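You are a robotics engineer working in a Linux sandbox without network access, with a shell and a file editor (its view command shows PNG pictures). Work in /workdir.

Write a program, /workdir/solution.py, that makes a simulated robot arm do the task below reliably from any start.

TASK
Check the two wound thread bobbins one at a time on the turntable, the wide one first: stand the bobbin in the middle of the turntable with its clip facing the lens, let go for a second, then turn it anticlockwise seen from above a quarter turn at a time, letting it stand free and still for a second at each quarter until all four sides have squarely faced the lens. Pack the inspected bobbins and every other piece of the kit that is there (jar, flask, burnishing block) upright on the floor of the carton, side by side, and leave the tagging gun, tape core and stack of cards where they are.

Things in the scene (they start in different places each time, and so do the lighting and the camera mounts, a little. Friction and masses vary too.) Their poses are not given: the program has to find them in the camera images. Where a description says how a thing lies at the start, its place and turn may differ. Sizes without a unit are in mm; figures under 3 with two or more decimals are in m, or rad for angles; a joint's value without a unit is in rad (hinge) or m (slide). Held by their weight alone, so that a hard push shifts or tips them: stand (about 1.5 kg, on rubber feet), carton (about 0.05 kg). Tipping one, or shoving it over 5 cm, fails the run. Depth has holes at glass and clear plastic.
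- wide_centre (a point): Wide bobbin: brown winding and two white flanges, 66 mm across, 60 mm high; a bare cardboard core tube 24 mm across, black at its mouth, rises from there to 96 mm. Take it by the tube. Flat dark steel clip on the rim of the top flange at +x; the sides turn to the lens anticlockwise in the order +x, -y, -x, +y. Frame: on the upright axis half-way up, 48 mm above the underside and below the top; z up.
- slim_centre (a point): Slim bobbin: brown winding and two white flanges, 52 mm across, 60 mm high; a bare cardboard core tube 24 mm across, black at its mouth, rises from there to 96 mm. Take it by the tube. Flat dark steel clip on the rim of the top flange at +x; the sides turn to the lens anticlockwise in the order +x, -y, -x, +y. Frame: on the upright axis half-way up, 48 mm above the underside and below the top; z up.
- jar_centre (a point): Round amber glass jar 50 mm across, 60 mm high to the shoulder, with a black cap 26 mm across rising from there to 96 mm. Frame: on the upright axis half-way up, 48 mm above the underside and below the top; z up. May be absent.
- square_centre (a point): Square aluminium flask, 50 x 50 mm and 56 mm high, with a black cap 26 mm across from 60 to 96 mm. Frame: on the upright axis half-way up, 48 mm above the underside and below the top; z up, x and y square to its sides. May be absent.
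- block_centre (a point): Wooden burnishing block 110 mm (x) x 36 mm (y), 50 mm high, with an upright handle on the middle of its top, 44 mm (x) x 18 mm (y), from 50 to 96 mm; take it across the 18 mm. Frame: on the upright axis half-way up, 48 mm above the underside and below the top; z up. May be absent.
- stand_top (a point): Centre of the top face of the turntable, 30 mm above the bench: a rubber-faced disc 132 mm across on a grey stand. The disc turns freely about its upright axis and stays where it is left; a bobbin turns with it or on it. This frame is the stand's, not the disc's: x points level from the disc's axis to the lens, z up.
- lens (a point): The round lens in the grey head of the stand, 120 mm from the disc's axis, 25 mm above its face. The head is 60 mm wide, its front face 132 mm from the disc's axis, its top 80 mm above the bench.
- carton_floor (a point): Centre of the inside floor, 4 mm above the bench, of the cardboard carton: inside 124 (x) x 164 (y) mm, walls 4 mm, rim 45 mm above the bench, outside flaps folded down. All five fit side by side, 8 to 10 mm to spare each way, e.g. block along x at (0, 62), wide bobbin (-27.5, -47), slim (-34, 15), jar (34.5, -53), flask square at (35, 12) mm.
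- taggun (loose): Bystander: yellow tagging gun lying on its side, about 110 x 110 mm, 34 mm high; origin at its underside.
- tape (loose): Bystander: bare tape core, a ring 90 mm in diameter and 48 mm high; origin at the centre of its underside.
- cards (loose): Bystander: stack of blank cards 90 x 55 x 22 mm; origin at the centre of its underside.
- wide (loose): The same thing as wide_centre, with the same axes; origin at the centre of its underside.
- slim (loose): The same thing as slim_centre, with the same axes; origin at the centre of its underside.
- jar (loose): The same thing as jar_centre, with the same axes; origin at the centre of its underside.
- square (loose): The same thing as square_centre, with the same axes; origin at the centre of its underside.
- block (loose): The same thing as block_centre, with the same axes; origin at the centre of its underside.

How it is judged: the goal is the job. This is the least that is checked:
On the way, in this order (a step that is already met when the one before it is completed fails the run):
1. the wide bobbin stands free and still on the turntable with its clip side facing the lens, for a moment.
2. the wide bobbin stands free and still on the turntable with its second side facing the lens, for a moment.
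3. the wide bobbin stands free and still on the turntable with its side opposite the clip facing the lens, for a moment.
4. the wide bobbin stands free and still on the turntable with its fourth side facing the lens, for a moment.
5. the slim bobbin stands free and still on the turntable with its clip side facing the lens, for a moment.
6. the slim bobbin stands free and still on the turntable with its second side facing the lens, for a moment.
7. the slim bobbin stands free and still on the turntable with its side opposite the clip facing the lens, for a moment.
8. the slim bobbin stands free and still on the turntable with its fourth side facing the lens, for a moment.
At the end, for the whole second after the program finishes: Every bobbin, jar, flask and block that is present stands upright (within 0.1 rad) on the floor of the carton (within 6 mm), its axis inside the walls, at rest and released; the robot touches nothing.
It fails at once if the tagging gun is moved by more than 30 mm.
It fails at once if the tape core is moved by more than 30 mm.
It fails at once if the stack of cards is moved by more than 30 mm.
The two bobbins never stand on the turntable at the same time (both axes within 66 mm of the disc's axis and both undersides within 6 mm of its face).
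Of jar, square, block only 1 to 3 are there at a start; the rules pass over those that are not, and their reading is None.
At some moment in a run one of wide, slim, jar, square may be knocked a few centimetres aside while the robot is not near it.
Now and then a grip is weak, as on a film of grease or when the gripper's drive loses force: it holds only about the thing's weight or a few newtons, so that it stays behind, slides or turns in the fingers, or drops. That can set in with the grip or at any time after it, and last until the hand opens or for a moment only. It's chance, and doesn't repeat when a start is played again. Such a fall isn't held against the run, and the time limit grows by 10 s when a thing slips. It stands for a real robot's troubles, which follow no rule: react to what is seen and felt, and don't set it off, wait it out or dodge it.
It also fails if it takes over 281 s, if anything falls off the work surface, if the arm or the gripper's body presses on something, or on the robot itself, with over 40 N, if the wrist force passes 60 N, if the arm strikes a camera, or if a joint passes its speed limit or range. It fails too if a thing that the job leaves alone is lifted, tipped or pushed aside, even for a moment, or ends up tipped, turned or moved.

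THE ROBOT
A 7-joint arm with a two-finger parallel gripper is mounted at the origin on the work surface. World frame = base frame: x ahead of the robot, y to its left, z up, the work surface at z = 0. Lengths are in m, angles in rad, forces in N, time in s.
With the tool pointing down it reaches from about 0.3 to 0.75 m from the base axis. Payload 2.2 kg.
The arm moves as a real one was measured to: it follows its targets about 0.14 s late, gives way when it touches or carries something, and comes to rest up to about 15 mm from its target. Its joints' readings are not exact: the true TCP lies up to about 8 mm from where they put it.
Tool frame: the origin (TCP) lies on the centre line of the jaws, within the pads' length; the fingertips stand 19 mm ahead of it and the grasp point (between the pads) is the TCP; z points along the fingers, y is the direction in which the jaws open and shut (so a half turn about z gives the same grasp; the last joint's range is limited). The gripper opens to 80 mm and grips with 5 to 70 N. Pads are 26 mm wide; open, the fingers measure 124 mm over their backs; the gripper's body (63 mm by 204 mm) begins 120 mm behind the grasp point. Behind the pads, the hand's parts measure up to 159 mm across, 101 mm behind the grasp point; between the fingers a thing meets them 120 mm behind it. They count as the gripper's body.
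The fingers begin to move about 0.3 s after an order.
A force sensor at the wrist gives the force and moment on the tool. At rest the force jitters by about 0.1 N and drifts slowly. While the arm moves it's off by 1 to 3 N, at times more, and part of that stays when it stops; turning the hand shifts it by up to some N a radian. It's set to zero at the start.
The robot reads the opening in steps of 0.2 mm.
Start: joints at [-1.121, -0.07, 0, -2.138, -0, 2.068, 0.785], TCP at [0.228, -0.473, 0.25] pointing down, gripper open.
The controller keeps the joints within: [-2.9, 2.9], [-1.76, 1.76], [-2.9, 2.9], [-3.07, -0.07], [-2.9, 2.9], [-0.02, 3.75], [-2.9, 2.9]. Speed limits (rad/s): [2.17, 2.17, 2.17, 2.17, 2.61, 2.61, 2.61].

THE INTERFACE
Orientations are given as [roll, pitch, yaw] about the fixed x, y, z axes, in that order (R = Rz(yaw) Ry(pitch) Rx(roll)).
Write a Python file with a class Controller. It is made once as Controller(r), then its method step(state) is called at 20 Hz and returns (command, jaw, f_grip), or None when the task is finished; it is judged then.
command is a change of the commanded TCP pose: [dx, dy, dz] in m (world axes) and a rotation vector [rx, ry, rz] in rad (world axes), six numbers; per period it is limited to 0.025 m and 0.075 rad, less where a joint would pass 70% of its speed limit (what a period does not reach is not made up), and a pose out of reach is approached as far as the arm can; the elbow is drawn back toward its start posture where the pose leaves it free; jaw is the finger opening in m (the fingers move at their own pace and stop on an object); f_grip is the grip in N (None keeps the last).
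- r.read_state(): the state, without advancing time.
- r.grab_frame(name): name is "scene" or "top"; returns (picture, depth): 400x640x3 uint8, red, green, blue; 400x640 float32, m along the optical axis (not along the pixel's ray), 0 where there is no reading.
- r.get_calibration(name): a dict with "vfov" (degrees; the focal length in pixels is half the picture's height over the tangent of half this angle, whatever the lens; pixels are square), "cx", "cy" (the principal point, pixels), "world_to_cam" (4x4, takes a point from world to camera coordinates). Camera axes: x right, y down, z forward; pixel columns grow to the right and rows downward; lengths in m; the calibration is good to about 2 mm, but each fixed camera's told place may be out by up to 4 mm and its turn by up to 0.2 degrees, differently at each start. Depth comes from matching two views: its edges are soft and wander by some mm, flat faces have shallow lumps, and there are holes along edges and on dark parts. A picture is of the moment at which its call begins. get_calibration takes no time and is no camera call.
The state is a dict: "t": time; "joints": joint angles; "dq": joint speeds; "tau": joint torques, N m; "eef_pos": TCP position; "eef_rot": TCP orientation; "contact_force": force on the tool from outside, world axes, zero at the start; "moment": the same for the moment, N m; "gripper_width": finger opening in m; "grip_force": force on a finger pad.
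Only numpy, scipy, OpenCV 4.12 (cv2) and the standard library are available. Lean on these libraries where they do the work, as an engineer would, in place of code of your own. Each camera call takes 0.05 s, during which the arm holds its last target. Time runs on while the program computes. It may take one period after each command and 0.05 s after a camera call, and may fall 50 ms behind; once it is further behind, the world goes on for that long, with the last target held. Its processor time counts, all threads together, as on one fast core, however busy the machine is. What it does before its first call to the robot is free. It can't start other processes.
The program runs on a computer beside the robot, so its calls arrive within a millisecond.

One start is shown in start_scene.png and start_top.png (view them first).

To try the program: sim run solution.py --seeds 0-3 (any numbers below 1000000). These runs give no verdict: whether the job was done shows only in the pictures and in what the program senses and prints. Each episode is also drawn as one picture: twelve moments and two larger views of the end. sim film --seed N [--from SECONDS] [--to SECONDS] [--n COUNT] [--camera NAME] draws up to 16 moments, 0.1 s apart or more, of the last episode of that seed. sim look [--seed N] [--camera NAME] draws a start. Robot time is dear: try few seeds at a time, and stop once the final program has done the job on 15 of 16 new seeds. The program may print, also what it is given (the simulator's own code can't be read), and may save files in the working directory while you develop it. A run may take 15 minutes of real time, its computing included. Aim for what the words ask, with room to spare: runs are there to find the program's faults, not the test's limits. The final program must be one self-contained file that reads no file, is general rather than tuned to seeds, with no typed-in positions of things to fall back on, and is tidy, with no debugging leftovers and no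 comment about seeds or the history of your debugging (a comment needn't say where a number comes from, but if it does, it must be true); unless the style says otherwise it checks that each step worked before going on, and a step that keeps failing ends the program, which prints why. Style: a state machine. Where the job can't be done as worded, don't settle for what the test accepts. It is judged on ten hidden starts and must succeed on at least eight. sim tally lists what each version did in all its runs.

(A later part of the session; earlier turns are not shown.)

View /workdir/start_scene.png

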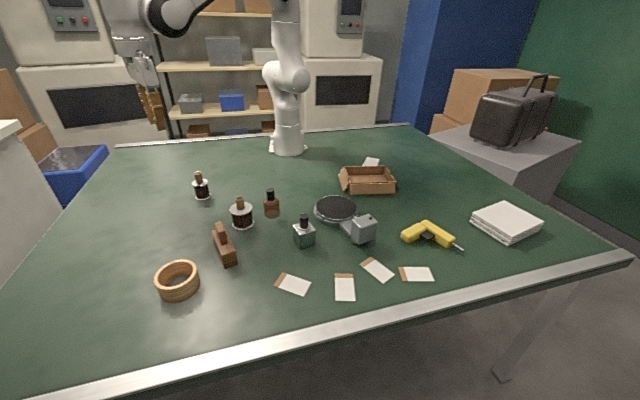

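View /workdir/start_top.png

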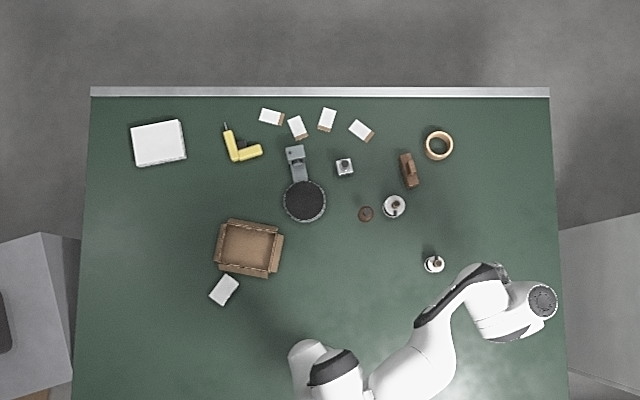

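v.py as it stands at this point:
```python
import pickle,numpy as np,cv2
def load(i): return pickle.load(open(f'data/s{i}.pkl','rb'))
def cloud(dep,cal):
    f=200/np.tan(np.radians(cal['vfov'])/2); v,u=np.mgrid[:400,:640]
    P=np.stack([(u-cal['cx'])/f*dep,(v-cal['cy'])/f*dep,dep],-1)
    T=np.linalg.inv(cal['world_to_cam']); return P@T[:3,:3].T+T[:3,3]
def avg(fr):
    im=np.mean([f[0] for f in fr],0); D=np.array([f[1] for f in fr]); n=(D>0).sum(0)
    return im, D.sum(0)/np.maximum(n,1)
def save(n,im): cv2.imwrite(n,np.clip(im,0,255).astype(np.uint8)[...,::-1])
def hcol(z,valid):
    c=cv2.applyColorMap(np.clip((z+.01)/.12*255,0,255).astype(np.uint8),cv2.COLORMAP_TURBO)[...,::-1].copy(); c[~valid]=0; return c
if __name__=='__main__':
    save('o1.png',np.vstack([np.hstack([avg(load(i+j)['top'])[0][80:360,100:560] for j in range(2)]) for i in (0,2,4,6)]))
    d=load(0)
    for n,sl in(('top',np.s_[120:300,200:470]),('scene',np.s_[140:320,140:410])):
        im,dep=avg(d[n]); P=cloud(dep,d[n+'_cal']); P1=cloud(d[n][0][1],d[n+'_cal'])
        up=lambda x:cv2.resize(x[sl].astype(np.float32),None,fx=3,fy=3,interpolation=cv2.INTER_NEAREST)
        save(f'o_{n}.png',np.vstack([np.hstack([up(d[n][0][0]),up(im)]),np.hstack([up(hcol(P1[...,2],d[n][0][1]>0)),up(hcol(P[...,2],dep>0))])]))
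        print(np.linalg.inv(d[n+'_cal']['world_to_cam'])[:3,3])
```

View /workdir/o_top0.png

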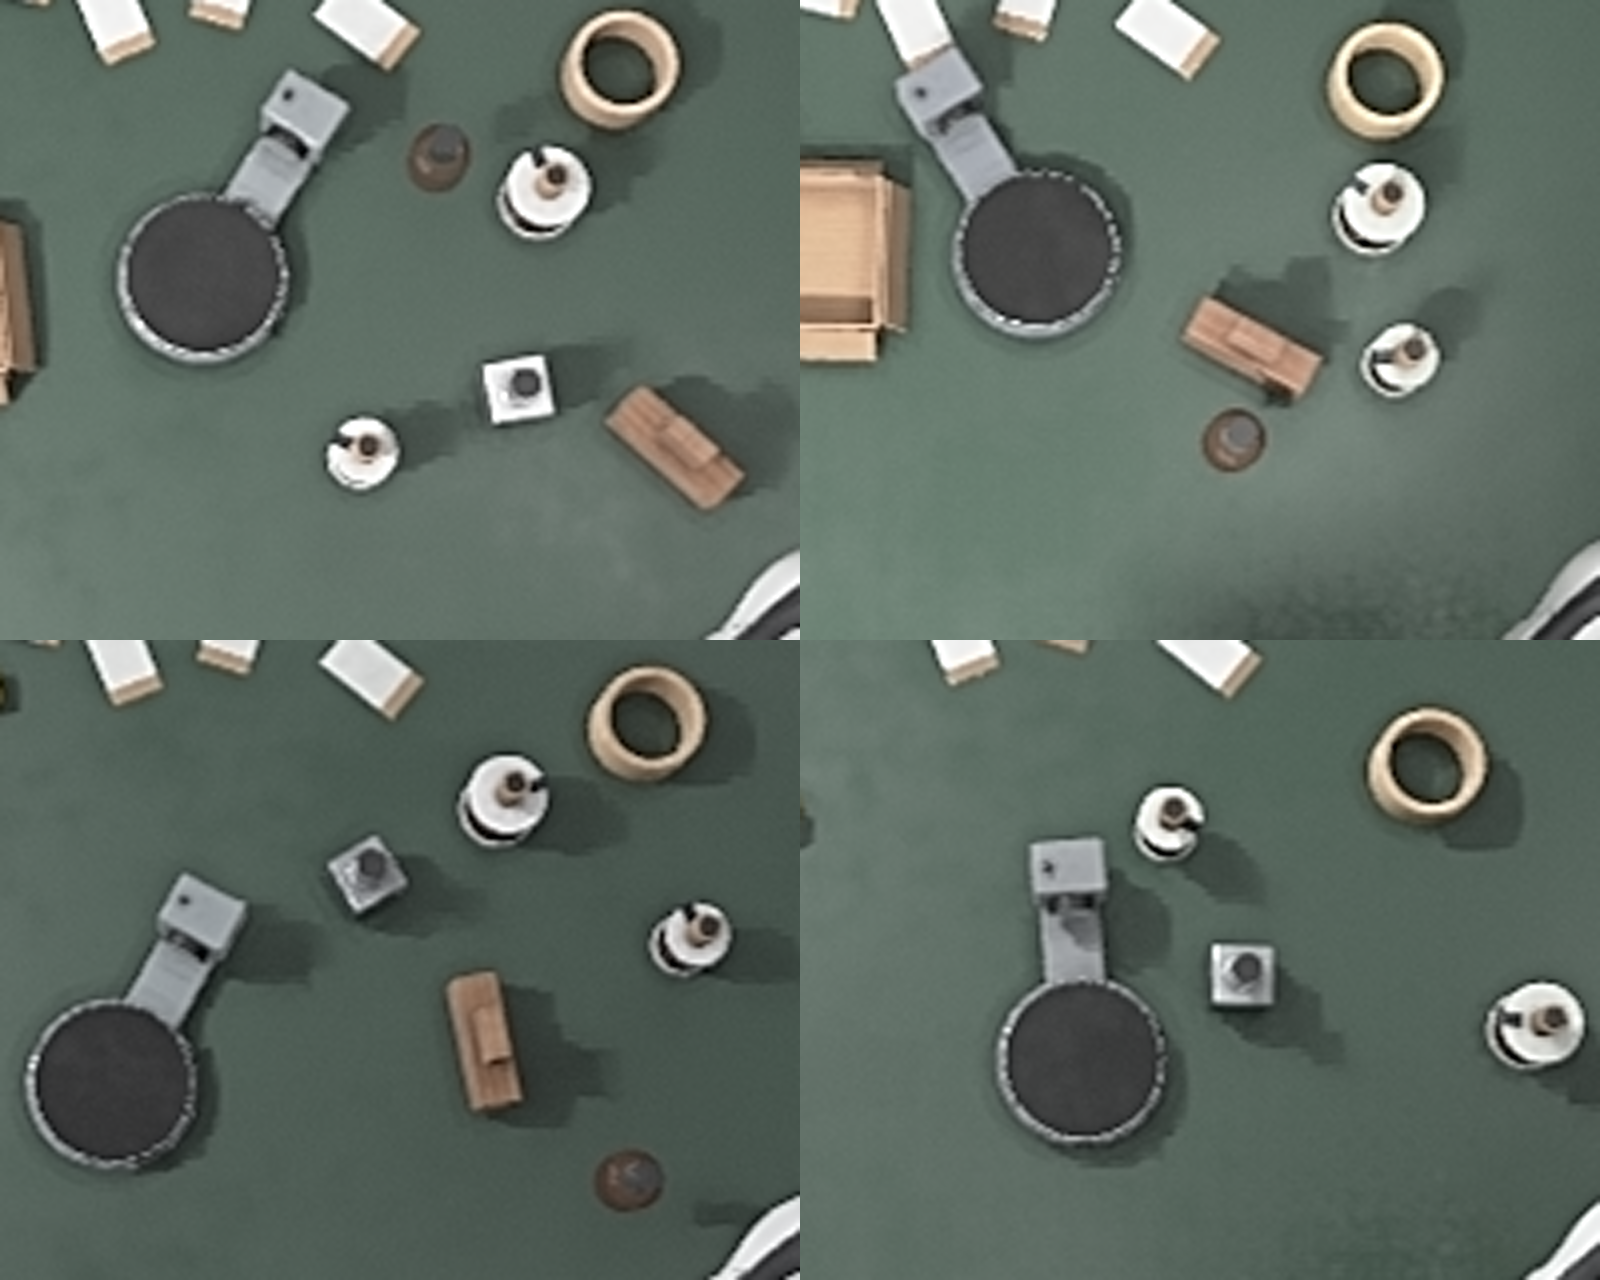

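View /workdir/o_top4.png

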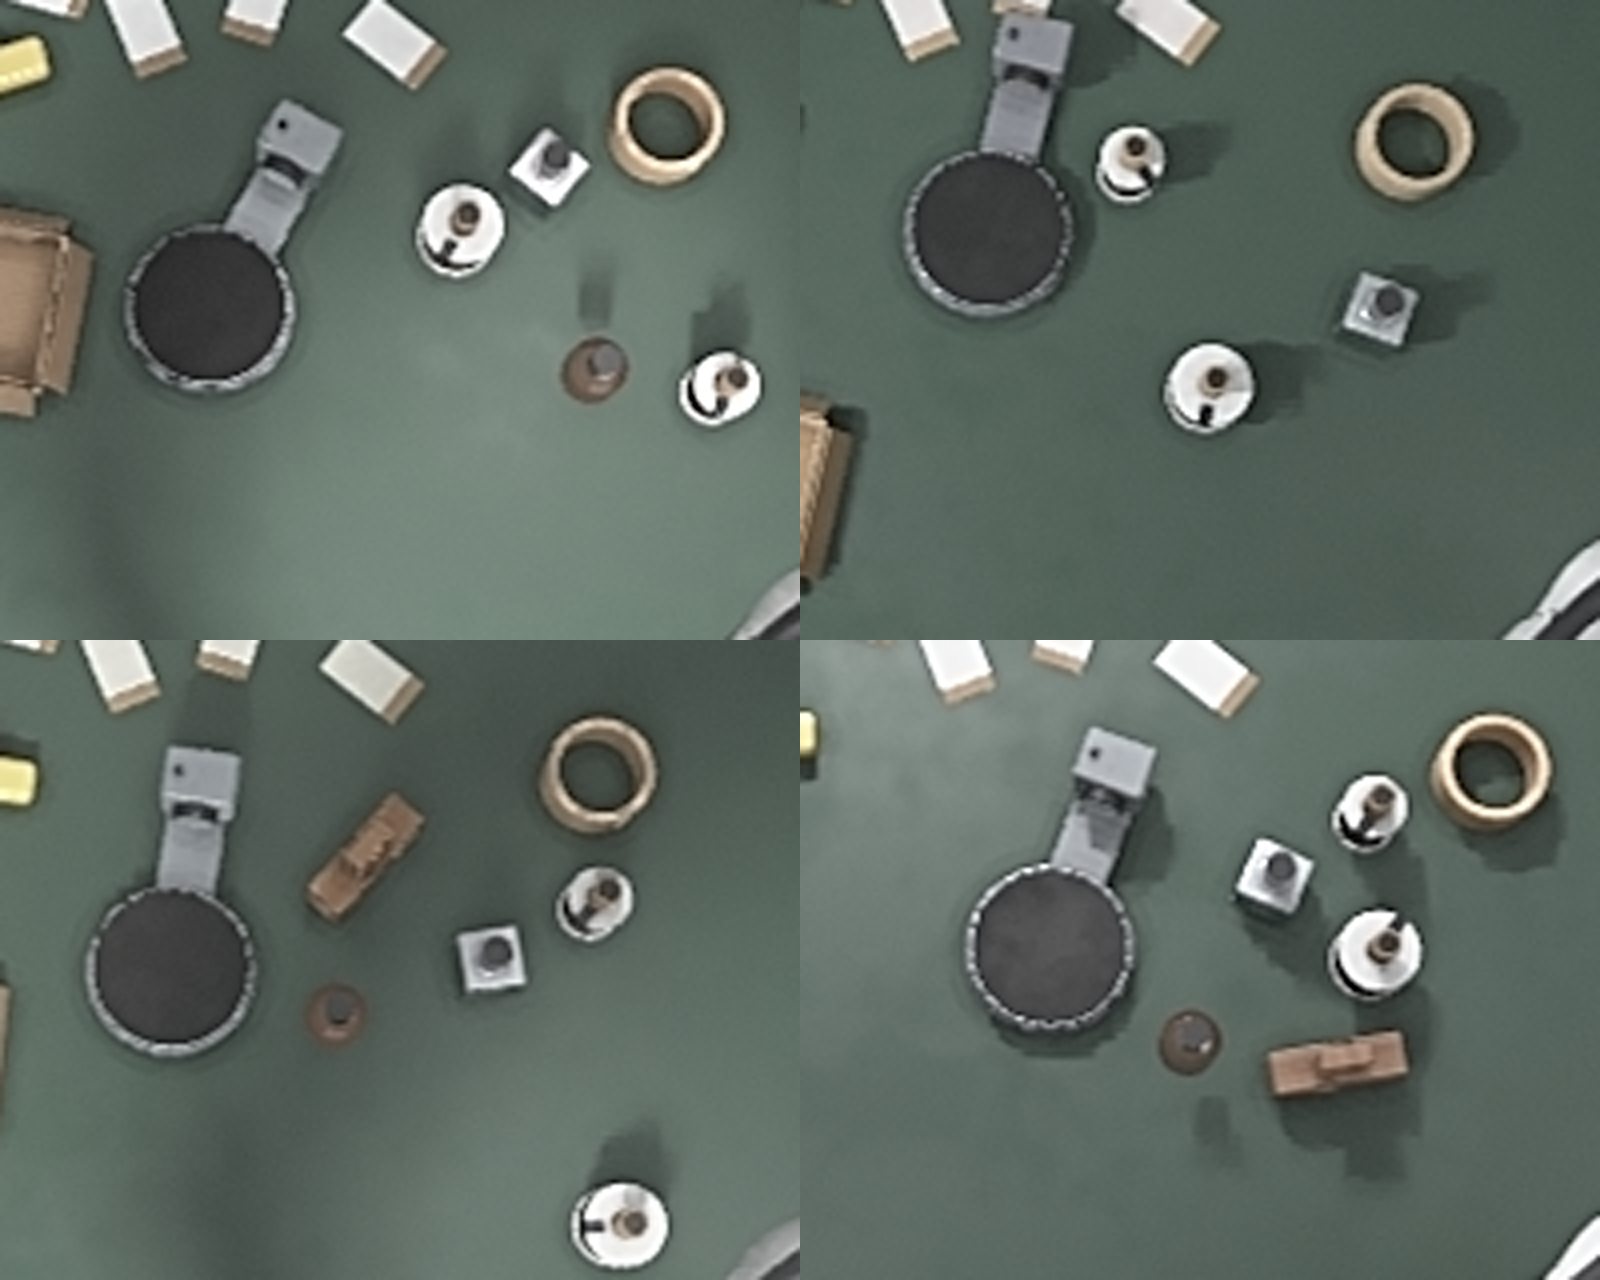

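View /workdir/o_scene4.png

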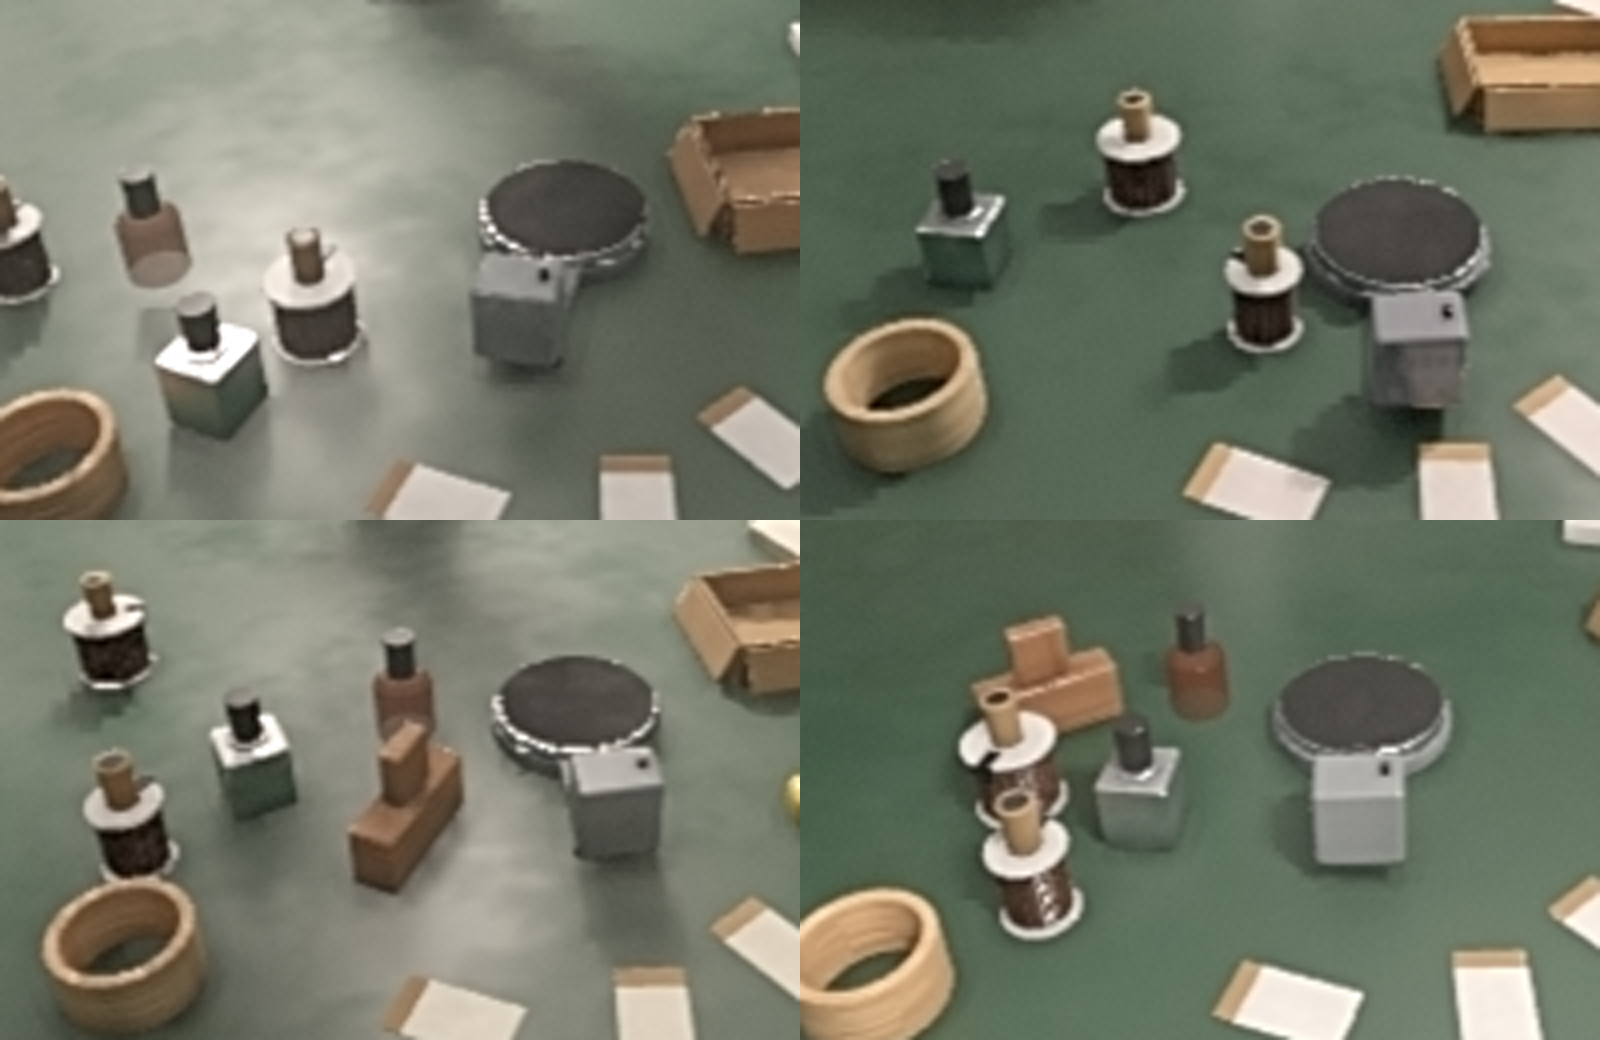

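```bash
cd /workdir; cat > exp1.py <<'E'
import numpy as np, pickle
from scipy.spatial.transform import Rotation as R
class Controller:
    def __init__(s,r): s.r=r; s.g=s.run(); s.log=[]; s.fr=[]; s.jaw=.08
    def step(s,st):
        s.st=st
        if not s.log: s.c=np.r_[st['eef_pos'],st['eef_rot'][2]]
        try: d=next(s.g)
        except StopIteration:
            pickle.dump((s.log,s.fr,{n:s.r.get_calibration(n) for n in('top','scene')}),open('/workdir/data/exp1.pkl','wb')); return None
        s.c=s.c+d; s.log.append((st,s.c.copy(),s.jaw))
        return [d[0],d[1],d[2],0,0,d[3]],s.jaw,20
    def mv(s,p,T,w=1.0):
        a=s.c.copy(); n=int(T*20)
        for i in range(1,n+1):
            u=i/n; yield a+(np.array(p)-a)*(u**3*(10-15*u+6*u*u))-s.c
        for i in range(int(w*20)): yield np.zeros(4)
    def snap(s): s.fr.append((s.st,s.r.grab_frame('top'),s.r.grab_frame('scene')))
    def run(s):
        yield np.zeros(4)
        yield from s.mv([.45,-.2,.2,0],1.6); s.snap()
        yield from s.mv([.55,0.03,.15,0],1.2); s.snap()
        yield from s.mv([.55,0.03,.15,1.57],1.8); s.snap()
        s.jaw=0.0
        yield from s.mv([.55,0.03,.15,1.57],.5); s.snap()
        s.jaw=.04
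        yield from s.mv([.5,.28,.2,1.57],1.2); s.snap()
        yield from s.mv([.5,.28,.09,1.57],1.0); s.snap()
        for k in range(3):
            for sg in (1,-1):
                p=s.c.copy(); p[k]+=sg*.015
                a=s.c.copy()
                for i in range(30): yield (p-a)/30
                for i in range(8): yield np.zeros(4)
E
time sim run exp1.py --seeds 0; cat > a1.py <<'E'
from v import *
log,fr,cal=pickle.load(open('data/exp1.pkl','rb'))
np.set_printoptions(precision=1,suppress=True,linewidth=200)
for i,(st,c,j) in enumerate(log):
    if i%3==0: print('%.2f'%st['t'],c[:3]*1e3,'%.2f'%c[3],'err',(st['eef_pos']-c[:3])*1e3,np.degrees([(st['eef_rot'][0])%(2*np.pi)-np.pi,st['eef_rot'][1],st['eef_rot'][2]-c[3]]),'F',st['contact_force'],'w%.1f %.1f'%(st['gripper_width']*1e3,st['grip_force']),'q3 %.2f'%st['joints'][2])
save('o1.png',np.vstack([np.hstack([f[1][0][60:,100:540],f[2][0][:340,100:540]]) for f in [fr[i] for i in (0,1,2,5)]]))
E
python3 a1.py
```

View /workdir/o1.png

```text
seed 0: ran (26.65 s)
  peaks (forces smoothed over 0.04 s; joint_speed as a share of its limit): {'wrist_N': 1.92, 'joint_speed': 0.57}
seed 0 drawn, picture: /workdir/pics/film_9_0.png
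1 run
0.00 [ 228.3 -472.8  250.3] -1.12 err [0. 0. 0.] [-0. -0.  0.] F [0. 0. 0.] w80.5 0.0 q3 0.00
0.15 [ 229.8 -470.8  249.9] -1.11 err [-1.6 -1.9  0.4] [ 0.  -0.  -0.5] F [-0.   0.1 -0. ] w80.5 0.0 q3 0.00
0.30 [ 239.1 -459.5  247.8] -1.07 err [-10.1 -12.8   2.3] [-0.  0. -3.] F [-0.9 -0.5  0.4] w80.5 0.0 q3 0.00
0.45 [ 259.1 -434.8  243.3] -0.96 err [-23.1 -31.    3.8] [-0.   0.4 -7. ] F [-1.1 -0.6  1.1] w80.0 0.0 q3 0.01
0.60 [ 289.3 -397.7  236.4] -0.81 err [-34.1 -50.5   3.7] [ -0.1   0.9 -10.8] F [-3.2 -1.3  0.1] w80.0 0.0 q3 0.03
0.75 [ 326.2 -352.3  228.1] -0.63 err [-40.1 -63.7   4.3] [ -0.2   1.2 -13.5] F [-5.6 -2.4  1.2] w80.0 0.0 q3 0.07
0.90 [ 364.8 -304.7  219.3] -0.43 err [-39.9 -65.7   5.6] [ -0.2   1.2 -14.5] F [-4.9 -1.8 -0.4] w80.0 0.0 q3 0.12
1.05 [ 400.  -261.5  211.3] -0.25 err [-35.5 -57.8   6. ] [ -0.2   1.1 -13.7] F [-4.9 -0.1  0.6] w80.0 0.0 q3 0.17
1.20 [ 427.  -228.2  205.2] -0.12 err [-28.4 -43.2   5. ] [ -0.3   0.9 -11.2] F [-4.4  0.7 -1. ] w80.0 0.0 q3 0.22
1.35 [ 443.4 -208.1  201.5] -0.03 err [-20.4 -25.1   5.5] [-0.6  0.7 -7.6] F [-7.6  0.1 -2.1] w80.0 0.0 q3 0.25
1.50 [ 449.5 -200.6  200.1] -0.00 err [-11.4  -8.3   4.6] [-0.7  0.5 -3.9] F [-7.  -0.6 -0.1] w80.0 0.0 q3 0.26
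1.65 [ 450. -200.  200.] 0.00 err [-5.8  1.3  1.5] [-0.6  0.5 -1.5] F [-7.4 -1.9  0.3] w80.0 0.0 q3 0.26
1.80 [ 450. -200.  200.] 0.00 err [-4.9  2.6 -0.3] [-0.5  0.5 -0.8] F [-8.2 -2.7 -0.4] w80.0 0.0 q3 0.26
1.95 [ 450. -200.  200.] 0.00 err [-5.4  1.2 -0.5] [-0.4  0.5 -0.8] F [-7.7 -3.  -0.3] w80.0 0.0 q3 0.25
2.10 [ 450. -200.  200.] 0.00 err [-5.5  0.9 -0.3] [-0.3  0.4 -0.8] F [-8.1 -2.9 -0.2] w80.0 0.0 q3 0.23
2.25 [ 450. -200.  200.] 0.00 err [-5.2  1.4 -0.2] [-0.2  0.4 -0.7] F [-8.2 -2.7 -0.3] w80.0 0.0 q3 0.22
2.40 [ 450. -200.  200.] 0.00 err [-5.   1.8 -0. ] [-0.2  0.3 -0.7] F [-8.3 -2.7 -0.5] w80.0 0.0 q3 0.21
2.55 [ 450. -200.  200.] 0.00 err [-4.9  2.   0.1] [-0.1  0.3 -0.7] F [-8.3 -3.  -0.5] w80.0 0.0 q3 0.20
2.80 [ 450.5 -198.8  199.7] 0.00 err [-5.3  1.1  0.3] [-0.   0.3 -0.7] F [-8.  -3.  -0.5] w80.0 0.0 q3 0.19
2.95 [ 456.5 -185.2  196.8] 0.00 err [-10.9 -11.7   3.1] [ 0.   0.3 -0.6] F [-8.2 -3.4  0.1] w80.0 0.0 q3 0.18
3.10 [ 471.  -151.7  189.5] 0.00 err [-21.3 -37.5   9. ] [0.  0.2 0.2] F [-8.3 -3.6  0.6] w80.0 0.0 q3 0.18
3.25 [ 492.2 -102.9  178.9] 0.00 err [-30.  -61.2  14.6] [0.  0.1 0.4] F [-8.7 -5.4  1. ] w80.0 0.0 q3 0.20
3.40 [515.3 -49.7 167.3] 0.00 err [-33.8 -67.   15.9] [ 0.  -0.1  0.4] F [-9.4 -5.   1. ] w80.0 0.0 q3 0.24
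3.55 [534.8  -5.  157.6] 0.00 err [-32.9 -54.2  13.9] [ 0.3 -0.1  0.5] F [-7.6 -4.1 -1.7] w80.0 0.0 q3 0.29
3.70 [546.5  21.8 151.8] 0.00 err [-26.4 -31.7   9.8] [ 0.2 -0.1  0.7] F [-8.1 -2.8  0.3] w80.0 0.0 q3 0.32
3.85 [549.9  29.8 150. ] 0.00 err [-16.4  -8.    3.6] [0.4 0.1 0.7] F [-7.2 -2.2  0.1] w80.0 0.0 q3 0.33
4.00 [550.  30. 150.] 0.00 err [-9.   4.3 -1.1] [0.7 0.3 0.7] F [-8.8 -1.8 -0.3] w80.0 0.0 q3 0.32
4.15 [550.  30. 150.] 0.00 err [-6.2  3.2 -2.3] [0.8 0.3 0.5] F [-8.2 -3.3 -0.2] w80.0 0.0 q3 0.31
4.30 [550.  30. 150.] 0.00 err [-5.4  0.3 -2. ] [0.7 0.2 0.3] F [-8.  -3.4  0.1] w80.0 0.0 q3 0.29
4.45 [550.  30. 150.] 0.00 err [-5.2 -0.1 -2. ] [0.6 0.2 0.2] F [-8.3 -3.  -0.4] w80.0 0.0 q3 0.28
4.60 [550.  30. 150.] 0.00 err [-5.2  0.1 -2.2] [0.5 0.2 0.3] F [-8.3 -3.  -0.3] w80.0 0.0 q3 0.26
4.75 [550.  30. 150.] 0.00 err [-5.1  0.  -2.3] [0.4 0.2 0.3] F [-8.5 -3.4  0.1] w80.0 0.0 q3 0.25
4.90 [550.  30. 150.] 0.00 err [-5.  -0.4 -2.4] [0.3 0.2 0.3] F [-8.3 -3.2 -0.2] w80.0 0.0 q3 0.24
5.15 [550.  30. 150.] 0.01 err [-4.9 -0.6 -2.5] [ 0.2  0.2 -0.1] F [-8.7 -3.2 -0.4] w80.0 0.0 q3 0.22
5.30 [550.  30. 150.] 0.06 err [-4.9 -0.6 -2.5] [ 0.2  0.2 -2.9] F [-8.3 -3.3 -0.3] w80.0 0.0 q3 0.21
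5.45 [550.  30. 150.] 0.16 err [-4.9  0.  -2.6] [ 0.1  0.2 -7.2] F [-8.8 -3.6  0.2] w80.0 0.0 q3 0.21
5.60 [550.  30. 150.] 0.33 err [-4.9  0.2 -2.6] [  0.1   0.2 -11.5] F [-9.3 -3.9  0.3] w80.0 0.0 q3 0.20
5.75 [550.  30. 150.] 0.54 err [-4.9 -0.3 -2.6] [  0.1   0.2 -15.2] F [-9.2 -5.8  0.5] w80.0 0.0 q3 0.20
5.90 [550.  30. 150.] 0.79 err [-4.8 -0.5 -2.6] [  0.2   0.2 -17.7] F [-9.9 -8.2  0.9] w80.0 0.0 q3 0.20
6.05 [550.  30. 150.] 1.03 err [-4.8 -0.5 -2.6] [  0.2   0.1 -19. ] F [-9.9 -8.5  0.2] w80.0 0.0 q3 0.20
6.20 [550.  30. 150.] 1.24 err [-4.8 -0.5 -2.6] [  0.2   0.1 -18.5] F [ -9.7 -10.6   0.5] w80.0 0.0 q3 0.20
6.35 [550.  30. 150.] 1.41 err [-4.8 -0.5 -2.6] [  0.2   0.  -15.8] F [ -9.3 -12.2   0.7] w80.0 0.0 q3 0.20
6.50 [550.  30. 150.] 1.51 err [-4.8 -0.5 -2.6] [  0.2  -0.  -11.9] F [ -9.3 -13.5  -0.4] w80.0 0.0 q3 0.20
6.65 [550.  30. 150.] 1.56 err [-4.8 -0.5 -2.6] [ 0.2 -0.  -7.6] F [ -7.  -14.1  -0.2] w80.0 0.0 q3 0.20
6.80 [550.  30. 150.] 1.57 err [-4.8 -0.6 -2.6] [ 0.2 -0.  -4.4] F [ -7.5 -14.4  -0.2] w80.0 0.0 q3 0.20
6.95 [550.  30. 150.] 1.57 err [-4.8 -0.8 -2.7] [ 0.2  0.  -3.1] F [ -7.2 -14.2   0.2] w80.0 0.0 q3 0.19
7.10 [550.  30. 150.] 1.57 err [-4.8 -0.7 -2.7] [ 0.2  0.1 -2.8] F [ -7.1 -14.1   0. ] w80.0 0.0 q3 0.18
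7.25 [550.  30. 150.] 1.57 err [-4.7 -0.7 -2.8] [ 0.2  0.1 -2.7] F [ -7.1 -14.2  -0.3] w80.0 0.0 q3 0.17
7.40 [550.  30. 150.] 1.57 err [-4.7 -0.9 -2.8] [ 0.2  0.2 -2.7] F [ -7.  -14.4   0. ] w80.0 0.0 q3 0.16
7.55 [550.  30. 150.] 1.57 err [-4.6 -1.2 -2.8] [ 0.2  0.2 -2.6] F [ -6.8 -14.3  -0. ] w80.0 0.0 q3 0.16
7.70 [550.  30. 150.] 1.57 err [-4.6 -1.4 -2.9] [ 0.2  0.3 -2.6] F [ -6.8 -14.3  -0.2] w80.0 0.0 q3 0.15
7.85 [550.  30. 150.] 1.57 err [-4.6 -1.5 -2.9] [ 0.2  0.3 -2.6] F [ -6.6 -14.3  -0.2] w80.0 0.0 q3 0.14
8.10 [550.  30. 150.] 1.57 err [-4.5 -1.7 -2.9] [ 0.2  0.4 -2.6] F [ -6.4 -14.    0. ] w80.0 0.0 q3 0.13
8.25 [550.  30. 150.] 1.57 err [-4.5 -1.9 -2.9] [ 0.2  0.4 -2.6] F [ -6.6 -14.5   0.1] w80.0 0.0 q3 0.13
8.40 [550.  30. 150.] 1.57 err [-4.5 -2.1 -3. ] [ 0.2  0.5 -2.5] F [ -6.8 -14.5   0.1] w69.1 0.0 q3 0.12
8.55 [550.  30. 150.] 1.57 err [-4.5 -2.2 -3. ] [ 0.2  0.5 -2.5] F [ -6.8 -14.3  -0. ] w54.4 0.0 q3 0.12
8.70 [550.  30. 150.] 1.57 err [-4.5 -2.3 -3. ] [ 0.2  0.5 -2.5] F [ -6.7 -14.4   0. ] w39.4 0.0 q3 0.11
8.85 [550.  30. 150.] 1.57 err [-4.4 -2.4 -3. ] [ 0.2  0.6 -2.5] F [ -6.8 -14.3  -0.1] w24.3 0.0 q3 0.10
9.00 [550.  30. 150.] 1.57 err [-4.4 -2.6 -3. ] [ 0.2  0.6 -2.5] F [ -6.8 -14.5   0.1] w9.3 0.0 q3 0.10
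9.15 [550.  30. 150.] 1.57 err [-4.4 -2.7 -3. ] [ 0.2  0.6 -2.5] F [ -6.8 -14.5   0. ] w0.5 0.0 q3 0.10
9.30 [550.  30. 150.] 1.57 err [-4.4 -2.8 -3. ] [ 0.2  0.7 -2.5] F [ -6.9 -14.6   0.2] w0.5 0.0 q3 0.09
9.45 [550.   30.2 150. ] 1.57 err [-4.3 -3.1 -3.1] [ 0.2  0.7 -2.5] F [ -6.9 -14.4   0.1] w0.5 0.0 q3 0.09
9.70 [548.2  38.9 151.8] 1.57 err [ -2.6 -11.6  -4.8] [ 0.2  0.7 -2.4] F [ -6.8 -14.9   0.1] w0.5 0.0 q3 0.08
9.85 [542.4  68.1 157.6] 1.57 err [  3.2 -36.  -10.5] [ 0.2  0.7 -1.9] F [ -6.7 -15.7   0.6] w0.5 0.0 q3 0.08
10.00 [532.7 116.7 167.3] 1.57 err [ 12.6 -63.6 -19. ] [ 0.   0.5 -1.3] F [ -6.5 -15.3  -1.1] w11.4 0.0 q3 0.09
10.15 [521.1 174.4 178.9] 1.57 err [ 19.1 -75.7 -25.3] [-0.   0.4 -1.2] F [ -6.2 -14.   -1.9] w26.1 0.0 q3 0.12
10.30 [510.5 227.5 189.5] 1.57 err [ 18.2 -67.4 -24.4] [-0.   0.2 -1. ] F [ -6.2 -15.5   0.7] w38.7 0.0 q3 0.16
10.45 [503.2 263.9 196.8] 1.57 err [ 10.9 -44.6 -18.1] [-0.1 -0.  -0.9] F [ -7.2 -12.2  -0.9] w39.9 0.0 q3 0.20
10.60 [500.3 278.7 199.7] 1.57 err [  1.4 -18.4  -9. ] [-0.3 -0.2 -0.9] F [ -6.5 -13.8   0.4] w40.1 0.0 q3 0.22
10.75 [500. 280. 200.] 1.57 err [-3.9 -1.8 -2.3] [-0.4 -0.3 -0.9] F [ -7.4 -14.2   0.9] w40.1 0.0 q3 0.22
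10.90 [500. 280. 200.] 1.57 err [-3.8 -0.4 -0.9] [-0.4 -0.3 -1. ] F [ -6.5 -14.5   0. ] w40.1 0.0 q3 0.22
11.05 [500. 280. 200.] 1.57 err [-2.2 -3.6 -1.9] [-0.4 -0.2 -1.3] F [ -6.  -14.6  -0.2] w40.1 0.0 q3 0.21
11.20 [500. 280. 200.] 1.57 err [-1.6 -4.7 -2.7] [-0.3 -0.2 -1.5] F [ -7.  -14.6  -0.5] w40.1 0.0 q3 0.20
11.35 [500. 280. 200.] 1.57 err [-1.6 -4.4 -2.7] [-0.4 -0.1 -1.4] F [ -7.2 -14.7  -0.4] w40.1 0.0 q3 0.19
11.50 [500. 280. 200.] 1.57 err [-1.6 -4.1 -2.7] [-0.4 -0.1 -1.4] F [ -7.1 -14.5  -0.6] w40.1 0.0 q3 0.18
11.65 [500. 280. 200.] 1.57 err [-1.5 -4.3 -2.7] [-0.4 -0.  -1.4] F [ -6.9 -14.5  -0.1] w40.1 0.0 q3 0.17
11.90 [500.  280.  199.1] 1.57 err [-1.3 -4.5 -1.8] [-0.5  0.  -1.4] F [ -6.7 -14.6  -0.4] w40.1 0.0 q3 0.16
12.05 [500.  280.  188.6] 1.57 err [-1.3 -4.7  8.3] [-0.5  0.1 -1.4] F [ -6.9 -14.5  -0.3] w40.1 0.0 q3 0.15
12.20 [500.  280.  165.1] 1.57 err [-1.7 -4.7 27.2] [-0.2  0.2 -1.4] F [ -6.8 -15.2   1.4] w40.1 0.0 q3 0.15
12.35 [500.  280.  134.8] 1.57 err [ 0.5 -2.7 41.3] [-0.1  0.  -1.4] F [ -6.  -13.7   0.7] w40.1 0.0 q3 0.14
12.50 [500.  280.  107.9] 1.57 err [ 1.1 -1.4 38.3] [ 0.1 -0.2 -1.4] F [ -7.  -13.1  -0.2] w40.1 0.0 q3 0.13
12.65 [500.  280.   92.9] 1.57 err [ 0.1 -0.9 21.4] [ 0.5 -0.3 -1.4] F [ -6.6 -14.3  -0.3] w40.1 0.0 q3 0.12
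12.80 [500. 280.  90.] 1.57 err [-0.5 -0.7  2.7] [ 0.8 -0.4 -1.5] F [ -7.1 -14.2  -1.1] w40.1 0.0 q3 0.11
12.95 [500. 280.  90.] 1.57 err [-0.3 -0.6 -4.3] [ 0.9 -0.3 -1.5] F [ -6.8 -15.   -0.4] w40.1 0.0 q3 0.11
13.10 [500. 280.  90.] 1.57 err [ 0.  -0.5 -4.3] [ 0.8 -0.3 -1.5] F [ -6.6 -14.6  -0.2] w40.1 0.0 q3 0.10
13.25 [500. 280.  90.] 1.57 err [ 0.2 -0.5 -4.3] [ 0.8 -0.2 -1.4] F [ -6.7 -14.8   0.2] w40.1 0.0 q3 0.10
13.40 [500. 280.  90.] 1.57 err [ 0.3 -0.8 -4.4] [ 0.7 -0.1 -1.4] F [ -6.9 -14.8   0.2] w40.1 0.0 q3 0.09
13.55 [500. 280.  90.] 1.57 err [ 0.4 -1.  -4.4] [ 0.7 -0.1 -1.4] F [ -7.  -14.6   0.2] w40.1 0.0 q3 0.09
13.70 [500. 280.  90.] 1.57 err [ 0.6 -1.2 -4.5] [ 0.7 -0.  -1.4] F [ -6.8 -14.8   0.1] w40.1 0.0 q3 0.08
13.85 [500.5 280.   90. ] 1.57 err [ 0.2 -1.3 -4.5] [ 0.6  0.  -1.4] F [ -6.9 -14.7   0.2] w40.1 0.0 q3 0.08
14.10 [502. 280.  90.] 1.57 err [-1.2 -1.6 -4.6] [ 0.6  0.1 -1.4] F [ -7.1 -14.4   0.5] w40.1 0.0 q3 0.07
14.25 [503.5 280.   90. ] 1.57 err [-2.2 -2.3 -4.6] [ 0.5  0.1 -1.5] F [ -6.9 -14.6   0.2] w40.1 0.0 q3 0.07
14.40 [505. 280.  90.] 1.57 err [-3.2 -3.1 -4.6] [ 0.5  0.2 -1.5] F [ -6.7 -14.9  -0. ] w40.1 0.0 q3 0.07
14.55 [506.5 280.   90. ] 1.57 err [-4.  -3.7 -4.4] [ 0.4  0.2 -1.6] F [ -6.9 -14.7   0. ] w40.1 0.0 q3 0.06
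14.70 [508. 280.  90.] 1.57 err [-4.3 -4.  -3.7] [ 0.3  0.2 -1.7] F [ -6.8 -14.6  -0.3] w40.1 0.0 q3 0.06
14.85 [509.5 280.   90. ] 1.57 err [-4.4 -4.1 -2.8] [ 0.2  0.2 -1.7] F [ -7.  -14.7  -0.3] w40.1 0.0 q3 0.06
15.00 [511. 280.  90.] 1.57 err [-4.5 -4.3 -2. ] [ 0.1  0.2 -1.8] F [ -7.1 -14.7  -0.3] w40.1 0.0 q3 0.05
15.15 [512.5 280.   90. ] 1.57 err [-4.7 -4.5 -1.2] [-0.   0.2 -1.8] F [ -7.5 -14.4  -0.1] w40.1 0.0 q3 0.05
15.30 [514. 280.  90.] 1.57 err [-4.9 -4.7 -0.5] [-0.2  0.1 -1.9] F [ -7.  -14.8  -0.1] w40.1 0.0 q3 0.05
15.45 [515. 280.  90.] 1.57 err [-4.4 -4.7 -0.3] [-0.2  0.1 -2. ] F [ -6.7 -14.4   0. ] w40.1 0.0 q3 0.05
15.60 [515. 280.  90.] 1.57 err [-3.  -4.7 -0.5] [-0.3  0.1 -2. ] F [ -6.7 -15.1   0. ] w40.1 0.0 q3 0.04
15.75 [515. 280.  90.] 1.57 err [-2.5 -4.7 -0.8] [-0.3  0.2 -2. ] F [ -6.4 -14.7  -0.3] w40.1 0.0 q3 0.04
15.90 [514. 280.  90.] 1.57 err [-1.4 -4.6 -0.9] [-0.3  0.2 -2. ] F [ -6.6 -14.6  -0.3] w40.1 0.0 q3 0.04
16.05 [512.5 280.   90. ] 1.57 err [-0.  -4.4 -0.9] [-0.3  0.2 -2. ] F [ -6.8 -14.6  -0.2] w40.1 0.0 q3 0.04
16.20 [511. 280.  90.] 1.57 err [ 1.2 -3.9 -0.9] [-0.3  0.2 -1.9] F [ -6.7 -14.7  -0.4] w40.1 0.0 q3 0.04
16.35 [509.5 280.   90. ] 1.57 err [ 2.4 -3.3 -1. ] [-0.4  0.2 -1.8] F [ -6.9 -14.7   0.1] w40.1 0.0 q3 0.04
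16.50 [508. 280.  90.] 1.57 err [ 3.6 -2.8 -1. ] [-0.4  0.3 -1.8] F [ -6.7 -14.5  -0.1] w40.1 0.0 q3 0.04
16.65 [506.5 280.   90. ] 1.57 err [ 4.8 -2.2 -1. ] [-0.4  0.3 -1.7] F [ -6.8 -14.5  -0.1] w40.1 0.0 q3 0.04
16.80 [505. 280.  90.] 1.57 err [ 6.  -1.7 -1. ] [-0.4  0.3 -1.6] F [ -6.6 -14.4  -0.1] w40.1 0.0 q3 0.04
16.95 [503.5 280.   90. ] 1.57 err [ 7.  -1.2 -1.1] [-0.4  0.3 -1.6] F [ -6.5 -14.9  -0.2] w40.1 0.0 q3 0.03
17.10 [502. 280.  90.] 1.57 err [ 7.5 -1.1 -1.8] [-0.3  0.4 -1.5] F [ -6.3 -14.4   0.4] w40.1 0.0 q3 0.03
17.25 [500.5 280.   90. ] 1.57 err [ 7.7 -1.1 -2.6] [-0.2  0.4 -1.4] F [ -7.  -14.7   0.1] w40.1 0.0 q3 0.03
17.40 [500. 280.  90.] 1.57 err [ 7.  -1.  -3.5] [-0.1  0.5 -1.4] F [ -6.9 -14.9  -0.1] w40.1 0.0 q3 0.03
17.55 [500. 280.  90.] 1.57 err [ 6.3 -1.  -3.9] [-0.   0.5 -1.3] F [ -6.7 -14.9  -0.5] w40.1 0.0 q3 0.03
17.70 [500. 280.  90.] 1.57 err [ 6.2 -1.  -4. ] [-0.   0.6 -1.3] F [ -6.9 -15.1  -0.4] w40.1 0.0 q3 0.03
17.85 [500.  281.5  90. ] 1.57 err [ 6.2 -2.6 -4. ] [-0.   0.6 -1.4] F [ -6.9 -14.9  -0.6] w40.1 0.0 q3 0.03
18.00 [500. 283.  90.] 1.57 err [ 5.9 -3.4 -4. ] [-0.   0.5 -1.3] F [ -6.8 -14.7  -0.1] w40.1 0.0 q3 0.03
18.15 [500.  284.5  90. ] 1.57 err [ 5.2 -3.7 -4. ] [-0.   0.5 -1.2] F [ -6.7 -14.8  -0.1] w40.1 0.0 q3 0.03
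18.30 [500. 286.  90.] 1.57 err [ 4.5 -3.9 -4. ] [-0.   0.5 -1.1] F [ -6.2 -15.   -0. ] w40.1 0.0 q3 0.03
18.45 [500.  287.5  90. ] 1.57 err [ 3.9 -4.3 -4. ] [-0.   0.5 -1. ] F [ -6.9 -15.    0.1] w40.1 0.0 q3 0.03
18.60 [500. 289.  90.] 1.57 err [ 3.3 -4.8 -4. ] [-0.   0.5 -0.9] F [ -6.9 -14.7   0.2] w40.1 0.0 q3 0.03
18.75 [500.  290.5  90. ] 1.57 err [ 2.7 -5.2 -4. ] [ 0.   0.5 -0.8] F [ -6.7 -14.9   0. ] w40.1 0.0 q3 0.03
18.90 [500. 292.  90.] 1.57 err [ 2.  -5.6 -4. ] [ 0.   0.5 -0.8] F [ -6.4 -14.9  -0.2] w40.1 0.0 q3 0.03
19.05 [500.  293.5  90. ] 1.57 err [ 1.4 -5.9 -4. ] [-0.   0.5 -0.8] F [ -6.3 -15.2  -0.1] w40.1 0.0 q3 0.03
19.20 [500. 295.  90.] 1.57 err [ 0.7 -6.3 -4. ] [-0.   0.5 -0.8] F [ -6.6 -14.8   0.2] w40.1 0.0 q3 0.03
19.35 [500. 295.  90.] 1.57 err [ 0.1 -5.3 -4. ] [-0.   0.5 -0.8] F [ -6.7 -14.8  -0.5] w40.1 0.0 q3 0.03
19.50 [500. 295.  90.] 1.57 err [-0.1 -4.8 -4. ] [-0.   0.5 -0.8] F [ -6.7 -14.7  -0.1] w40.1 0.0 q3 0.03
19.65 [500.  294.5  90. ] 1.57 err [-0.1 -4.5 -4. ] [-0.   0.5 -0.8] F [ -6.6 -14.6  -0.1] w40.1 0.0 q3 0.03
19.80 [500. 293.  90.] 1.57 err [ 0.1 -3.3 -4. ] [-0.   0.5 -0.8] F [ -6.7 -14.3  -0.1] w40.1 0.0 q3 0.02
19.95 [500.  291.5  90. ] 1.57 err [ 0.6 -2.7 -4. ] [-0.   0.5 -0.9] F [ -6.8 -14.9   0.2] w40.1 0.0 q3 0.02
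20.10 [500. 290.  90.] 1.57 err [ 1.2 -2.2 -4. ] [-0.   0.5 -1. ] F [ -6.6 -14.7   0. ] w40.1 0.0 q3 0.02
20.25 [500.  288.5  90. ] 1.57 err [ 1.8 -1.7 -4. ] [-0.1  0.6 -1.1] F [ -6.8 -14.5  -0. ] w40.1 0.0 q3 0.02
20.40 [500. 287.  90.] 1.57 err [ 2.4 -1.2 -4. ] [-0.1  0.6 -1.2] F [ -6.8 -14.7   0.1] w40.1 0.0 q3 0.02
20.55 [500.  285.5  90. ] 1.57 err [ 2.9 -0.7 -4. ] [-0.1  0.6 -1.3] F [ -6.5 -14.8  -0.2] w40.1 0.0 q3 0.02
20.70 [500. 284.  90.] 1.57 err [ 3.4 -0.1 -4. ] [-0.1  0.6 -1.4] F [ -6.3 -14.5  -0.4] w40.1 0.0 q3 0.01
20.85 [500.  282.5  90. ] 1.57 err [ 4.   0.4 -4. ] [-0.1  0.7 -1.5] F [ -6.7 -14.7   0.4] w40.1 0.0 q3 0.01
21.00 [500. 281.  90.] 1.57 err [ 4.5  1.  -4.1] [-0.1  0.7 -1.6] F [ -7.1 -14.6   0.1] w40.1 0.0 q3 0.01
21.15 [500. 280.  90.] 1.57 err [ 5.  1. -4.] [-0.1  0.7 -1.7] F [ -6.6 -14.3   0.1] w40.1 0.0 q3 0.01
21.30 [500. 280.  90.] 1.57 err [ 5.5  0.2 -4.1] [-0.2  0.7 -1.8] F [ -6.9 -14.1   0.1] w40.1 0.0 q3 0.01
21.45 [500. 280.  90.] 1.57 err [ 5.6  0.1 -4.1] [-0.2  0.7 -1.8] F [ -6.8 -14.3   0.3] w40.1 0.0 q3 0.01
21.60 [500. 280.  91.] 1.57 err [ 5.6  0.1 -5.1] [-0.2  0.7 -1.8] F [ -6.7 -14.4   0.4] w40.1 0.0 q3 0.01
21.75 [500.  280.   92.5] 1.57 err [ 5.6  0.1 -6.6] [-0.2  0.7 -1.8] F [ -6.9 -14.    0.2] w40.1 0.0 q3 0.01
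21.90 [500. 280.  94.] 1.57 err [ 5.6  0.1 -8.1] [-0.2  0.7 -1.8] F [ -6.9 -14.2   0.2] w40.1 0.0 q3 0.01
22.05 [500.  280.   95.5] 1.57 err [ 5.6  0.1 -9.5] [-0.2  0.7 -1.8] F [ -7.  -14.3   0.3] w40.1 0.0 q3 0.01
22.20 [500. 280.  97.] 1.57 err [  5.8   0.2 -10.5] [-0.2  0.7 -1.8] F [ -6.8 -14.3  -0.1] w40.1 0.0 q3 0.01
22.35 [500.  280.   98.5] 1.57 err [  6.2   0.5 -10.7] [-0.3  0.6 -1.8] F [ -6.9 -13.9  -0.2] w40.1 0.0 q3 0.01
22.50 [500. 280. 100.] 1.57 err [  6.8   0.8 -10.6] [-0.4  0.6 -1.8] F [ -6.8 -14.4   0.1] w40.1 0.0 q3 0.01
22.65 [500.  280.  101.5] 1.57 err [  6.9   0.8 -10.6] [-0.5  0.5 -1.8] F [ -7.  -14.7  -0. ] w40.1 0.0 q3 0.01
22.80 [500. 280. 103.] 1.57 err [  6.8   0.7 -10.7] [-0.5  0.5 -1.8] F [ -6.6 -14.3  -0.4] w40.1 0.0 q3 0.01
22.95 [500.  280.  104.5] 1.57 err [  6.7   0.7 -10.7] [-0.5  0.5 -1.8] F [ -6.9 -14.2  -0.1] w40.1 0.0 q3 0.01
23.10 [500. 280. 105.] 1.57 err [ 6.5  0.6 -9.7] [-0.5  0.6 -1.8] F [ -6.9 -14.5   0.1] w40.1 0.0 q3 0.01
23.25 [500. 280. 105.] 1.57 err [ 6.5  0.5 -8.7] [-0.5  0.5 -1.8] F [ -6.8 -14.5   0. ] w40.1 0.0 q3 0.01
23.40 [500. 280. 105.] 1.57 err [ 6.5  0.5 -8.5] [-0.5  0.5 -1.8] F [ -6.8 -14.5  -0.1] w40.1 0.0 q3 0.01
23.55 [500.  280.  103.5] 1.57 err [ 6.5  0.5 -7. ] [-0.5  0.5 -1.8] F [ -6.8 -14.5   0. ] w40.1 0.0 q3 0.01
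23.70 [500. 280. 102.] 1.57 err [ 6.5  0.5 -5.5] [-0.5  0.5 -1.8] F [ -6.8 -14.6   0.1] w40.1 0.0 q3 0.01
23.85 [500.  280.  100.5] 1.57 err [ 6.5  0.5 -4. ] [-0.5  0.5 -1.8] F [ -6.9 -14.5  -0.2] w40.1 0.0 q3 0.01
24.00 [500. 280.  99.] 1.57 err [ 6.5  0.5 -2.5] [-0.5  0.5 -1.8] F [ -7.  -14.6  -0.1] w40.1 0.0 q3 0.01
24.15 [500.  280.   97.5] 1.57 err [ 6.2  0.3 -1.3] [-0.5  0.6 -1.8] F [ -6.7 -14.5   0.1] w40.1 0.0 q3 0.01
24.30 [500. 280.  96.] 1.57 err [ 5.4 -0.1 -0.5] [-0.4  0.6 -1.8] F [ -6.4 -14.7  -0.1] w40.1 0.0 q3 0.01
24.45 [500.  280.   94.5] 1.57 err [ 4.6 -0.6  0.2] [-0.3  0.7 -1.8] F [ -6.9 -15.    0.2] w40.1 0.0 q3 0.01
24.60 [500. 280.  93.] 1.57 err [ 3.7 -1.   1. ] [-0.2  0.7 -1.8] F [ -6.7 -14.3   0.4] w40.1 0.0 q3 0.01
24.75 [500.  280.   91.5] 1.57 err [ 3.  -1.4  1.8] [-0.1  0.8 -1.8] F [ -7.3 -14.5   0.1] w40.1 0.0 q3 0.01
24.90 [500. 280.  90.] 1.57 err [ 2.2 -1.9  2.6] [-0.   0.8 -1.8] F [ -7.  -14.3   0.1] w40.1 0.0 q3 0.01
25.05 [500. 280.  90.] 1.57 err [ 1.8 -2.1  1.7] [-0.   0.8 -1.8] F [ -6.7 -14.6  -0.1] w40.1 0.0 q3 0.01
25.20 [500. 280.  90.] 1.57 err [ 1.7 -2.1  1.1] [-0.   0.8 -1.8] F [ -6.7 -14.5   0. ] w40.1 0.0 q3 0.01

real	0m33.735s
user	0m0.045s
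sys	0m0.015s
```

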